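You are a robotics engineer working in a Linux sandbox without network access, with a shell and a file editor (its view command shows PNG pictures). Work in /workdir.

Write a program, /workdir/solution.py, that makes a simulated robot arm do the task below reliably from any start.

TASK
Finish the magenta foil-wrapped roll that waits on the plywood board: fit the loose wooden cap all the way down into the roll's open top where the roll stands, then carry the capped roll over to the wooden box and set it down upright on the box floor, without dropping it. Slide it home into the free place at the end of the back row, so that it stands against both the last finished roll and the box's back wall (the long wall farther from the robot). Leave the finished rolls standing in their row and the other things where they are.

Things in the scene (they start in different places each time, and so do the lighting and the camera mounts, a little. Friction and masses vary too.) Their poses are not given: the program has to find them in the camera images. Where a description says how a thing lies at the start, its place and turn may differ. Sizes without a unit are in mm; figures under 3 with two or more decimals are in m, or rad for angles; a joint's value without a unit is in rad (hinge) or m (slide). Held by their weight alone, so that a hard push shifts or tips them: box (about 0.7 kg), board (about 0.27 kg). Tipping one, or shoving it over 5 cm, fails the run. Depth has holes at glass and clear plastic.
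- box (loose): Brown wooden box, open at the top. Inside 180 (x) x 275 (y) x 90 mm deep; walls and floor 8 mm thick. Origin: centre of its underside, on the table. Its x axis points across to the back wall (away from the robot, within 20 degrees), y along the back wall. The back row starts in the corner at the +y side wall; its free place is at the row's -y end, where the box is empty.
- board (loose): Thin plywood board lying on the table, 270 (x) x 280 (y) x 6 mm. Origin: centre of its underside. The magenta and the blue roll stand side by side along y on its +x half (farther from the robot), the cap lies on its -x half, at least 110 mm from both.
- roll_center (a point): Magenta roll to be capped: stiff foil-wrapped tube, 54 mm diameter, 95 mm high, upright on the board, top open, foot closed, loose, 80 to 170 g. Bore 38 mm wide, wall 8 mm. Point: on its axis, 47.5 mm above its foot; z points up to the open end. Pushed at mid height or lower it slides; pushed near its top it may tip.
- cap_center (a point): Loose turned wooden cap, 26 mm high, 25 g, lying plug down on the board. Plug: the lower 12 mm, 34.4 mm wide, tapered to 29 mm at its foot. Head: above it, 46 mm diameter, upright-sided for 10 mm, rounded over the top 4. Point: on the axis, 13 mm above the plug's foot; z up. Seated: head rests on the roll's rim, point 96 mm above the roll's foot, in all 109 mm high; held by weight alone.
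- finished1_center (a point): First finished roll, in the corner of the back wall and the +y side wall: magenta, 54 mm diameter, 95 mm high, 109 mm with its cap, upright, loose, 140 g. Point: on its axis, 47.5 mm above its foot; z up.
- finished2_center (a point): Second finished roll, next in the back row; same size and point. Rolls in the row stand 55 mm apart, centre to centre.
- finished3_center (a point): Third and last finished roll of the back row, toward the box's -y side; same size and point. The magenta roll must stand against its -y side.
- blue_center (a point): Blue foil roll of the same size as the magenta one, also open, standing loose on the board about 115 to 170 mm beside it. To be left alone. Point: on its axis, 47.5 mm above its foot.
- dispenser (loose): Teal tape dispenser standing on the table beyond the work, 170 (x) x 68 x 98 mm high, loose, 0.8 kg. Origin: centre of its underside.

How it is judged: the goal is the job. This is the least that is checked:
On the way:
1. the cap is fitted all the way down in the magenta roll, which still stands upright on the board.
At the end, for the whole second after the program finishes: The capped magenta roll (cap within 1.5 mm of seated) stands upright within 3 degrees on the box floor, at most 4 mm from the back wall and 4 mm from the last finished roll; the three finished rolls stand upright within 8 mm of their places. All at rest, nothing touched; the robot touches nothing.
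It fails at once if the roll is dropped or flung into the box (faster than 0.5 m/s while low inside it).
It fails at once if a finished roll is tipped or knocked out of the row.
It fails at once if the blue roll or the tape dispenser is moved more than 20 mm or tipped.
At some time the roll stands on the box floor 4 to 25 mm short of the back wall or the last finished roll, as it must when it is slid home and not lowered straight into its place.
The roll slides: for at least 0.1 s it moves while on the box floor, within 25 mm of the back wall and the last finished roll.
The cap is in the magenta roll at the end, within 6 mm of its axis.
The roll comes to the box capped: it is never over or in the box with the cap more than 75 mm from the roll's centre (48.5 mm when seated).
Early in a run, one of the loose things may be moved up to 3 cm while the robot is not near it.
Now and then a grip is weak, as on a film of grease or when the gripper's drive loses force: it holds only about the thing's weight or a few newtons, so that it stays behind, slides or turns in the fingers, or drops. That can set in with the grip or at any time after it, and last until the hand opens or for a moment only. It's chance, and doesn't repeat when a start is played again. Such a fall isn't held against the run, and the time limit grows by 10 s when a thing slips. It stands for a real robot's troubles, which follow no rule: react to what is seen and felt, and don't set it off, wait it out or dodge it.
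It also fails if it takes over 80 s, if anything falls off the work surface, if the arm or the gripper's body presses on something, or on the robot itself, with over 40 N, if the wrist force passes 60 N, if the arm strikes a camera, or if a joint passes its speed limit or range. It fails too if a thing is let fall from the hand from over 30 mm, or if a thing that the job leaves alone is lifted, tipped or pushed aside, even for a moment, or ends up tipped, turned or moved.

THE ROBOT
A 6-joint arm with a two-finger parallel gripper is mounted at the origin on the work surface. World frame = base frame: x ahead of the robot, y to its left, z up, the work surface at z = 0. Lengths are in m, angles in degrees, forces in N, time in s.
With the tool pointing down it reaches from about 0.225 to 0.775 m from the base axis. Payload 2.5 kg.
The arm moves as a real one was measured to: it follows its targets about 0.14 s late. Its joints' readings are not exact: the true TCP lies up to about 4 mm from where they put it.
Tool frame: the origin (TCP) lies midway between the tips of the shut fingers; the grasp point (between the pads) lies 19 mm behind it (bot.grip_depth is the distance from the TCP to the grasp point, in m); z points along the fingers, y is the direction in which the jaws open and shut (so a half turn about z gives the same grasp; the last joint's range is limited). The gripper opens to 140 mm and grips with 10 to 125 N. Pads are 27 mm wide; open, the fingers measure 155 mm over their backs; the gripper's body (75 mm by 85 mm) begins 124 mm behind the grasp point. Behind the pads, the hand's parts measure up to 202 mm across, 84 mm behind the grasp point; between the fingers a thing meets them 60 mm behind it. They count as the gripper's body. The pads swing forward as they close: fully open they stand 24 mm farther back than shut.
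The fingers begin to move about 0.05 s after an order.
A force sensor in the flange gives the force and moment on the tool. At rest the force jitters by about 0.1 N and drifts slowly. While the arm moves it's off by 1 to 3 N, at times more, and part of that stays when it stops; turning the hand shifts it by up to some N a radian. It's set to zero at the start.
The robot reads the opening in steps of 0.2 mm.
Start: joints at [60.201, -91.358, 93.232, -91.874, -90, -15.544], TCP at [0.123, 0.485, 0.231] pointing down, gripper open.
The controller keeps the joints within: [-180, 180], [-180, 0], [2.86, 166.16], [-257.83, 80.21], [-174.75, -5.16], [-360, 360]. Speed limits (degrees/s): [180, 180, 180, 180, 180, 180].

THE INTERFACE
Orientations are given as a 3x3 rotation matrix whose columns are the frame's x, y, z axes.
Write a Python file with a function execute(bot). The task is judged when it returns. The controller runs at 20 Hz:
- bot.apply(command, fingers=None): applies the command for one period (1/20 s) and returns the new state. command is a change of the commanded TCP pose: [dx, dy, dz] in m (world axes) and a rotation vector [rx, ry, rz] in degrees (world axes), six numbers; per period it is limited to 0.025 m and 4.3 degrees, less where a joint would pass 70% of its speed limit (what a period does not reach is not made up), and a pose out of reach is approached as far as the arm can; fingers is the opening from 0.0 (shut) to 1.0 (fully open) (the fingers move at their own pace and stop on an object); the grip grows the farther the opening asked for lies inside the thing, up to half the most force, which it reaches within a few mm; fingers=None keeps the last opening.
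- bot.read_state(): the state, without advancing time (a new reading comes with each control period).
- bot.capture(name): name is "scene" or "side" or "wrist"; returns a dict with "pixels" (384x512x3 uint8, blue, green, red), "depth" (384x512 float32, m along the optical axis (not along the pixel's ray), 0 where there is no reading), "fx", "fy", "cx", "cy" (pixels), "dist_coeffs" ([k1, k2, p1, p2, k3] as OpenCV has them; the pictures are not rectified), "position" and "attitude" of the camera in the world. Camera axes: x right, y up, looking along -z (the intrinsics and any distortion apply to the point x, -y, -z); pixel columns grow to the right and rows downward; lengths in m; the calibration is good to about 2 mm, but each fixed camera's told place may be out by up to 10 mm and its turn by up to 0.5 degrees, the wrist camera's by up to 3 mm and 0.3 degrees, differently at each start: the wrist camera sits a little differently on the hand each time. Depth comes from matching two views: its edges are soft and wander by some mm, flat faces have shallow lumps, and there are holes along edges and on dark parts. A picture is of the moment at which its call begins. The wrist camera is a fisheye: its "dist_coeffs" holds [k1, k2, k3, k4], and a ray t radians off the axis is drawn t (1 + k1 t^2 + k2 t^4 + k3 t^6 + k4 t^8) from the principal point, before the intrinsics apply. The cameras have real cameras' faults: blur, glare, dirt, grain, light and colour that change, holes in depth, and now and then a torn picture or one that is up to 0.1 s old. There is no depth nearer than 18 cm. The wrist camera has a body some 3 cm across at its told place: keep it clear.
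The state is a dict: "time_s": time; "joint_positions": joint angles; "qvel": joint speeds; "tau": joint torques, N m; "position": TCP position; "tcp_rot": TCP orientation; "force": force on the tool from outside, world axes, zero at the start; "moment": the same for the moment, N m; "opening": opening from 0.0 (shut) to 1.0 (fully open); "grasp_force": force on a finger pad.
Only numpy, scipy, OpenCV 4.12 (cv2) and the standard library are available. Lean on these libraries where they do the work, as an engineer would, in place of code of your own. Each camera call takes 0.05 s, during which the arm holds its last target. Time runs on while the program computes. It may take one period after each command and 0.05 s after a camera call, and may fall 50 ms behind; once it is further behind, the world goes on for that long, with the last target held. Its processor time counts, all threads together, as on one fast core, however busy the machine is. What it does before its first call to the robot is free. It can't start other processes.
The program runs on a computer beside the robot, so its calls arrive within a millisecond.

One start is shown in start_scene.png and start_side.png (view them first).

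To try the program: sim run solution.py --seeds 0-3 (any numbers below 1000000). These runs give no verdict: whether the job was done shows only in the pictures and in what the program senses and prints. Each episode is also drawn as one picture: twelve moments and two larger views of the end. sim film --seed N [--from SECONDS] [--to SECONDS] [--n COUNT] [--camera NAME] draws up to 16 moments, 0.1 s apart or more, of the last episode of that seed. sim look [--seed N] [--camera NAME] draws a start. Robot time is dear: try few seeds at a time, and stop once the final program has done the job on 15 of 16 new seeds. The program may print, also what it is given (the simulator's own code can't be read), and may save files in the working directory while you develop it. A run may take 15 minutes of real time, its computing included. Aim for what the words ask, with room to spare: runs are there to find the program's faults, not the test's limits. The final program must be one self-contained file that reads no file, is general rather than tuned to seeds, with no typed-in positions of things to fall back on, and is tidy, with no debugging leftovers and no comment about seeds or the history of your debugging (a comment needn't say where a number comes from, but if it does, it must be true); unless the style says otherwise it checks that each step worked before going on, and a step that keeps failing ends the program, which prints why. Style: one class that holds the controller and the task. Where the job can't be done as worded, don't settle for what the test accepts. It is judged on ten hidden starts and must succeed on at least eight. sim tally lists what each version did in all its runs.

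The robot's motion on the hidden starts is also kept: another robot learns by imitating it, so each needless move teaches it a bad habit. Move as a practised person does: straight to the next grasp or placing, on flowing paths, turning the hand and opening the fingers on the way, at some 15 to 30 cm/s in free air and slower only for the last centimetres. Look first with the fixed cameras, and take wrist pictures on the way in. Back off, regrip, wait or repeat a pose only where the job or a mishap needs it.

View /workdir/start_scene.png

View /workdir/start_side.png

```bash
cd /workdir; ls -la; sim --help; sim run --help; sim look --help; sim film --help; nproc; python3 -c "import matplotlib; print('mpl')"
```

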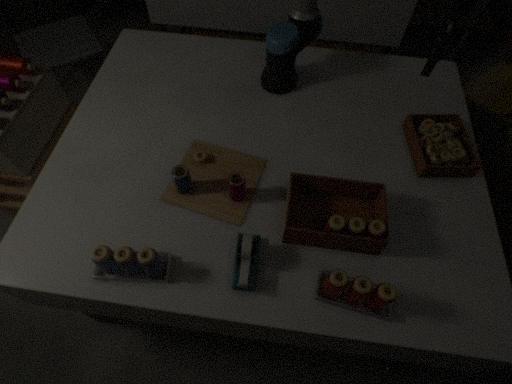

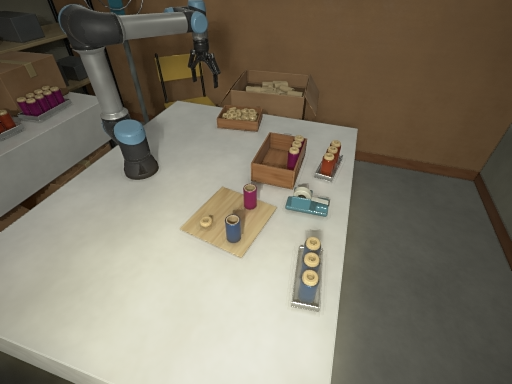

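```text
total 516
drwxr-xr-x  3 agent agent   4096 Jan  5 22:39 .
drwxr-xr-x 23 root  root    4096 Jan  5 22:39 ..
drwxr-xr-x  2 agent agent   4096 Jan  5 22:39 pics
-rw-r--r--  1 agent agent 317110 Jan  1  1970 start_scene.png
-rw-r--r--  1 agent agent 195551 Jan  1  1970 start_side.png
usage: sim [-h] {run,look,film,tally} ...

positional arguments:
  {run,look,film,tally}

options:
  -h, --help            show this help message and exit
usage: sim run [-h] [--seeds SEEDS] [--film] program

positional arguments:
  program

options:
  -h, --help     show this help message and exit
  --seeds SEEDS
  --film
usage: sim look [-h] [--seed SEED] [--camera CAMERA]

options:
  -h, --help       show this help message and exit
  --seed SEED
  --camera CAMERA
usage: sim film [-h] [--seed SEED] [--from START] [--to STOP] [--n N]
                [--camera CAMERA]

options:
  -h, --help       show this help message and exit
  --seed SEED
  --from START
  --to STOP
  --n N
  --camera CAMERA
4
Traceback (most recent call last):
  File "<string>", line 1, in <module>
    import matplotlib; print('mpl')
    ^^^^^^^^^^^^^^^^^
ModuleNotFoundError: No module named 'matplotlib'
```

```bash
cd /workdir; ls -la . pics; sim tally; mkdir -p data; cat > probe.py <<'E'
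import pickle, time, numpy as np
def execute(bot):
    s=bot.read_state()
    d={'state':s}
    for n in ['scene','side','wrist']:
        d[n]=[bot.capture(n) for _ in range(2)]
        print(n,{k:np.round(v,4).tolist() for k,v in d[n][0].items() if k not in('pixels','depth')})
    print(s, bot.grip_depth,[a for a in dir(bot) if a[0]!='_'])
    f='data/p_%d.pkl'%(abs(d['scene'][0]['position'][0])*1e6)
    print(f)
    pickle.dump(d,open(f,'wb'))
E
sim run probe.py --seeds 0-5; ls data pics
```

```text
.:
total 516
drwxr-xr-x  3 agent agent   4096 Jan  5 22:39 .
drwxr-xr-x 23 root  root    4096 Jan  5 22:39 ..
drwxr-xr-x  2 agent agent   4096 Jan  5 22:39 pics
-rw-r--r--  1 agent agent 317110 Jan  1  1970 start_scene.png
-rw-r--r--  1 agent agent 195551 Jan  1  1970 start_side.png

pics:
total 8
drwxr-xr-x 2 agent agent 4096 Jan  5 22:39 .
drwxr-xr-x 3 agent agent 4096 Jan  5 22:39 ..
no runs yet
seed 0: ran (1.6 s)
  peaks (forces smoothed over 0.04 s; joint_speed as a share of its limit): {'wrist_N': 0.02, 'joint_speed': 0.0}
  printed:
    scene {'fx': 343.84, 'fy': 343.68, 'cx': 256.3, 'cy': 191.82, 'dist_coeffs': [-0.028, 0.0185, 0.0, 0.0, 0.0], 'position': [1.1188, 0.0365, 0.975], 'attitude': [[-0.0768, -0.8678, 0.491], [0.997, -0.0709, 0.0306], [0.0083, 0.4919, 0.8706]]}
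    side {'fx': 281.7333, 'fy': 281.7333, 'cx': 262.7373, 'cy': 185.8093, 'dist_coeffs': [0.0, 0.0, 0.0, 0.0, 0.0], 'position': [0.8494, -0.8723, 0.7659], 'attitude': [[0.9648, -0.1668, 0.2034], [0.263, 0.5951, -0.7594], [0.0057, 0.7862, 0.618]]}
    wrist {'fx': 138.3733, 'fy': 138.3733, 'cx': 255.5, 'cy': 191.5, 'dist_coeffs': [0.1158, -0.0274, 0.0, 0.0], 'position': [0.1256, 0.5656, 0.4545], 'attitude': [[0.9692, 0.2392, 0.0582], [-0.2462, 0.9417, 0.2291], [-0.0, -0.2364, 0.9717]]}
    {'time_s': 0.0, 'joint_positions': array([ 60.20044635, -91.35812043,  93.23169242, -91.87378245,
           -90.00021046, -15.54480335]), 'qvel': array([ 0.02685105, -0.00396683, -0.06247057, -0.05369549, -0.01203742,
           -0.02037972]), 'tau': array([ 1.70998391e-02, -2.26075706e+01, -2.36928851e+01, -2.64830454e+00,
           -3.00135475e-03,  7.77055382e-03]), 'position': array([0.12311834, 0.48461359, 0.23119886]), 'tcp_rot': array([[ 2.46233650e-01,  9.69210498e-01,  5.01295717e-06],
           [ 9.69210498e-01, -2.46233650e-01,  1.36203225e-06],
           [ 2.55445470e-06,  4.52323254e-06, -1.00000000e+00]]), 'force': array([0., 0., 0.]), 'moment': array([-4.12336059e-05, -5.80170008e-04,  3.50950871e-04]), 'grasp_force': 0.0, 'opening': 1.0004499999999998} 0.0188 ['PlanningError', 'apply', 'capture', 'grip_depth', 'read_state']
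    data/p_1118809.pkl
seed 1: ran (1.6 s)
  peaks (forces smoothed over 0.04 s; joint_speed as a share of its limit): {'wrist_N': 0.02, 'joint_speed': 0.0}
  printed:
    scene {'fx': 343.84, 'fy': 343.68, 'cx': 256.3, 'cy': 191.82, 'dist_coeffs': [-0.028, 0.0185, 0.0, 0.0, 0.0], 'position': [1.1233, 0.0162, 0.9328], 'attitude': [[-0.0194, -0.8641, 0.5029], [0.9998, -0.0207, 0.003], [0.0078, 0.5029, 0.8643]]}
    side {'fx': 281.7333, 'fy': 281.7333, 'cx': 262.7373, 'cy': 185.8093, 'dist_coeffs': [0.0, 0.0, 0.0, 0.0, 0.0], 'position': [0.8491, -0.8584, 0.7808], 'attitude': [[0.9706, -0.1331, 0.2006], [0.2395, 0.616, -0.7504], [-0.0237, 0.7764, 0.6298]]}
    wrist {'fx': 138.3733, 'fy': 138.3733, 'cx': 255.5, 'cy': 191.5, 'dist_coeffs': [0.1158, -0.0274, 0.0, 0.0], 'position': [0.1256, 0.5656, 0.4545], 'attitude': [[0.9692, 0.2392, 0.0582], [-0.2462, 0.9417, 0.2291], [-0.0, -0.2364, 0.9717]]}
    {'time_s': 0.0, 'joint_positions': array([ 60.20044635, -91.35812043,  93.23169242, -91.87378245,
           -90.00021046, -15.5441158 ]), 'qvel': array([-0.02275916,  0.03100491, -0.05188957, -0.02682353,  0.1260123 ,
            0.04221696]), 'tau': array([ 2.13535472e-02, -2.26332928e+01, -2.36831767e+01, -2.64539148e+00,
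            1.86745954e-02,  1.81909755e-02]), 'position': array([0.12311834, 0.48461359, 0.23119886]), 'tcp_rot': array([[ 2.46245280e-01,  9.69207543e-01,  5.01295717e-06],
           [ 9.69207543e-01, -2.46245280e-01,  1.36203225e-06],
           [ 2.55450898e-06,  4.52320189e-06, -1.00000000e+00]]), 'force': array([0., 0., 0.]), 'moment': array([0.0067245 , 0.00448274, 0.00253387]), 'grasp_force': 0.0, 'opening': 1.0004499999999998} 0.0188 ['PlanningError', 'apply', 'capture', 'grip_depth', 'read_state']
    data/p_1123333.pkl
seed 2: ran (1.6 s)
  peaks (forces smoothed over 0.04 s; joint_speed as a share of its limit): {'wrist_N': 0.02, 'joint_speed': 0.0}
  printed:
    scene {'fx': 343.84, 'fy': 343.68, 'cx': 256.3, 'cy': 191.82, 'dist_coeffs': [-0.028, 0.0185, 0.0, 0.0, 0.0], 'position': [1.1368, 0.0458, 0.9568], 'attitude': [[-0.0886, -0.8644, 0.495], [0.996, -0.0736, 0.0496], [-0.0064, 0.4974, 0.8675]]}
    side {'fx': 281.7333, 'fy': 281.7333, 'cx': 262.7373, 'cy': 185.8093, 'dist_coeffs': [0.0, 0.0, 0.0, 0.0, 0.0], 'position': [0.8465, -0.852, 0.8033], 'attitude': [[0.9662, -0.1783, 0.186], [0.2572, 0.6268, -0.7355], [0.0146, 0.7585, 0.6515]]}
    wrist {'fx': 138.3733, 'fy': 138.3733, 'cx': 255.5, 'cy': 191.5, 'dist_coeffs': [0.1158, -0.0274, 0.0, 0.0], 'position': [0.1256, 0.5656, 0.4545], 'attitude': [[0.9692, 0.2392, 0.0582], [-0.2462, 0.9417, 0.2291], [-0.0, -0.2364, 0.9717]]}
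    {'time_s': 0.0, 'joint_positions': array([ 60.2011339 , -91.35812043,  93.23169242, -91.87378245,
           -90.00021046, -15.5441158 ]), 'qvel': array([-0.03170544, -0.01378621,  0.05499303,  0.00204636,  0.09125076,
           -0.07313083]), 'tau': array([ 1.71703062e-02, -2.26505835e+01, -2.36936517e+01, -2.64869558e+00,
           -1.22146846e-03, -1.42054527e-02]), 'position': array([0.12311253, 0.48461506, 0.23119886]), 'tcp_rot': array([[ 2.46233650e-01,  9.69210498e-01,  5.01294083e-06],
           [ 9.69210498e-01, -2.46233650e-01,  1.36209241e-06],
           [ 2.55450898e-06,  4.52320189e-06, -1.00000000e+00]]), 'force': array([0., 0., 0.]), 'moment': array([-0.00010323,  0.00097692,  0.00073669]), 'grasp_force': 0.0, 'opening': 1.0004499999999998} 0.0188 ['PlanningError', 'apply', 'capture', 'grip_depth', 'read_state']
    data/p_1136836.pkl
seed 3: ran (1.6 s)
  peaks (forces smoothed over 0.04 s; joint_speed as a share of its limit): {'wrist_N': 0.02, 'joint_speed': 0.0}
  printed:
    scene {'fx': 343.84, 'fy': 343.68, 'cx': 256.3, 'cy': 191.82, 'dist_coeffs': [-0.028, 0.0185, 0.0, 0.0, 0.0], 'position': [1.1374, 0.0313, 0.9583], 'attitude': [[-0.0693, -0.8669, 0.4936], [0.9976, -0.0574, 0.0394], [-0.0058, 0.4951, 0.8688]]}
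    side {'fx': 281.7333, 'fy': 281.7333, 'cx': 262.7373, 'cy': 185.8093, 'dist_coeffs': [0.0, 0.0, 0.0, 0.0, 0.0], 'position': [0.8289, -0.8446, 0.7685], 'attitude': [[0.9656, -0.1692, 0.1973], [0.2599, 0.6077, -0.7504], [0.0071, 0.7759, 0.6308]]}
    wrist {'fx': 138.3733, 'fy': 138.3733, 'cx': 255.5, 'cy': 191.5, 'dist_coeffs': [0.1158, -0.0274, 0.0, 0.0], 'position': [0.1256, 0.5656, 0.4545], 'attitude': [[0.9692, 0.2392, 0.0582], [-0.2462, 0.9417, 0.2291], [-0.0, -0.2364, 0.9717]]}
    {'time_s': 0.0, 'joint_positions': array([ 60.2011339 , -91.35812043,  93.23169242, -91.87378245,
           -89.99952291, -15.5441158 ]), 'qvel': array([-0.04352   ,  0.05420295,  0.01722325,  0.01632703,  0.03360871,
           -0.05628366]), 'tau': array([ 7.52723629e-04, -2.26796336e+01, -2.36980708e+01, -2.62668884e+00,
            8.03491069e-03, -2.88867563e-03]), 'position': array([0.12310895, 0.48461711, 0.23119886]), 'tcp_rot': array([[ 2.46233650e-01,  9.69210498e-01, -5.40036263e-06],
           [ 9.69210498e-01, -2.46233650e-01,  7.32557386e-06],
           [ 5.77027209e-06, -7.03789095e-06, -1.00000000e+00]]), 'force': array([0., 0., 0.]), 'moment': array([-0.00529383,  0.00082916,  0.00403562]), 'grasp_force': 0.0, 'opening': 1.0004499999999998} 0.0188 ['PlanningError', 'apply', 'capture', 'grip_depth', 'read_state']
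    data/p_1137361.pkl
seed 4: ran (1.6 s)
  peaks (forces smoothed over 0.04 s; joint_speed as a share of its limit): {'wrist_N': 0.02, 'joint_speed': 0.0}
  printed:
    scene {'fx': 343.84, 'fy': 343.68, 'cx': 256.3, 'cy': 191.82, 'dist_coeffs': [-0.028, 0.0185, 0.0, 0.0, 0.0], 'position': [1.1345, 0.0552, 0.9614], 'attitude': [[-0.059, -0.8532, 0.5182], [0.9982, -0.0481, 0.0345], [-0.0045, 0.5194, 0.8545]]}
    side {'fx': 281.7333, 'fy': 281.7333, 'cx': 262.7373, 'cy': 185.8093, 'dist_coeffs': [0.0, 0.0, 0.0, 0.0, 0.0], 'position': [0.8646, -0.8869, 0.7955], 'attitude': [[0.9534, -0.1878, 0.236], [0.3016, 0.5924, -0.7471], [0.0005, 0.7835, 0.6214]]}
    wrist {'fx': 138.3733, 'fy': 138.3733, 'cx': 255.5, 'cy': 191.5, 'dist_coeffs': [0.1158, -0.0274, 0.0, 0.0], 'position': [0.1256, 0.5656, 0.4545], 'attitude': [[0.9692, 0.2392, 0.0582], [-0.2462, 0.9417, 0.2291], [-0.0, -0.2364, 0.9717]]}
    {'time_s': 0.0, 'joint_positions': array([ 60.20044635, -91.35812043,  93.23169242, -91.87378245,
           -90.00021046, -15.5441158 ]), 'qvel': array([-0.01686408,  0.03534659, -0.01103342, -0.05586041,  0.01466928,
           -0.00331464]), 'tau': array([ 1.37494215e-02, -2.26658031e+01, -2.36981587e+01, -2.64091679e+00,
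           -1.87639225e-02, -1.08097729e-02]), 'position': array([0.12311834, 0.48461359, 0.23119886]), 'tcp_rot': array([[ 2.46245280e-01,  9.69207543e-01,  5.01295717e-06],
           [ 9.69207543e-01, -2.46245280e-01,  1.36203225e-06],
           [ 2.55450898e-06,  4.52320189e-06, -1.00000000e+00]]), 'force': array([0., 0., 0.]), 'moment': array([ 0.00093908, -0.0017564 ,  0.00821908]), 'grasp_force': 0.0, 'opening': 1.0004499999999998} 0.0188 ['PlanningError', 'apply', 'capture', 'grip_depth', 'read_state']
    data/p_1134505.pkl
seed 5: ran (1.6 s)
  peaks (forces smoothed over 0.04 s; joint_speed as a share of its limit): {'wrist_N': 0.02, 'joint_speed': 0.0}
  printed:
    scene {'fx': 343.84, 'fy': 343.68, 'cx': 256.3, 'cy': 191.82, 'dist_coeffs': [-0.028, 0.0185, 0.0, 0.0, 0.0], 'position': [1.1271, 0.0268, 0.9592], 'attitude': [[-0.0832, -0.8679, 0.4897], [0.9965, -0.0767, 0.0335], [0.0085, 0.4908, 0.8712]]}
    side {'fx': 281.7333, 'fy': 281.7333, 'cx': 262.7373, 'cy': 185.8093, 'dist_coeffs': [0.0, 0.0, 0.0, 0.0, 0.0], 'position': [0.8299, -0.8621, 0.7885], 'attitude': [[0.9709, -0.1345, 0.198], [0.2387, 0.6055, -0.7592], [-0.0177, 0.7844, 0.62]]}
    wrist {'fx': 138.3733, 'fy': 138.3733, 'cx': 255.5, 'cy': 191.5, 'dist_coeffs': [0.1158, -0.0274, 0.0, 0.0], 'position': [0.1256, 0.5656, 0.4545], 'attitude': [[0.9692, 0.2392, 0.0582], [-0.2462, 0.9417, 0.2291], [-0.0, -0.2364, 0.9717]]}
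    {'time_s': 0.0, 'joint_positions': array([ 60.2011339 , -91.35812043,  93.23169242, -91.87378245,
           -90.00021046, -15.54480335]), 'qvel': array([ 0.01047063,  0.09407175, -0.02560324, -0.08786858,  0.06989148,
           -0.0215077 ]), 'tau': array([ 1.56896844e-02, -2.27017543e+01, -2.37178059e+01, -2.63187580e+00,
           -2.40286419e-02,  9.05658289e-03]), 'position': array([0.12311253, 0.48461506, 0.23119886]), 'tcp_rot': array([[ 2.46222019e-01,  9.69213453e-01,  5.01294083e-06],
           [ 9.69213453e-01, -2.46222019e-01,  1.36209241e-06],
           [ 2.55445470e-06,  4.52323254e-06, -1.00000000e+00]]), 'force': array([0., 0., 0.]), 'moment': array([-0.00790997, -0.00278202, -0.00067483]), 'grasp_force': 0.0, 'opening': 1.0004499999999998} 0.0188 ['PlanningError', 'apply', 'capture', 'grip_depth', 'read_state']
    data/p_1127050.pkl
6 run
data:
p_1118809.pkl
p_1123333.pkl
p_1127050.pkl
p_1134505.pkl
p_1136836.pkl
p_1137361.pkl

pics:
```

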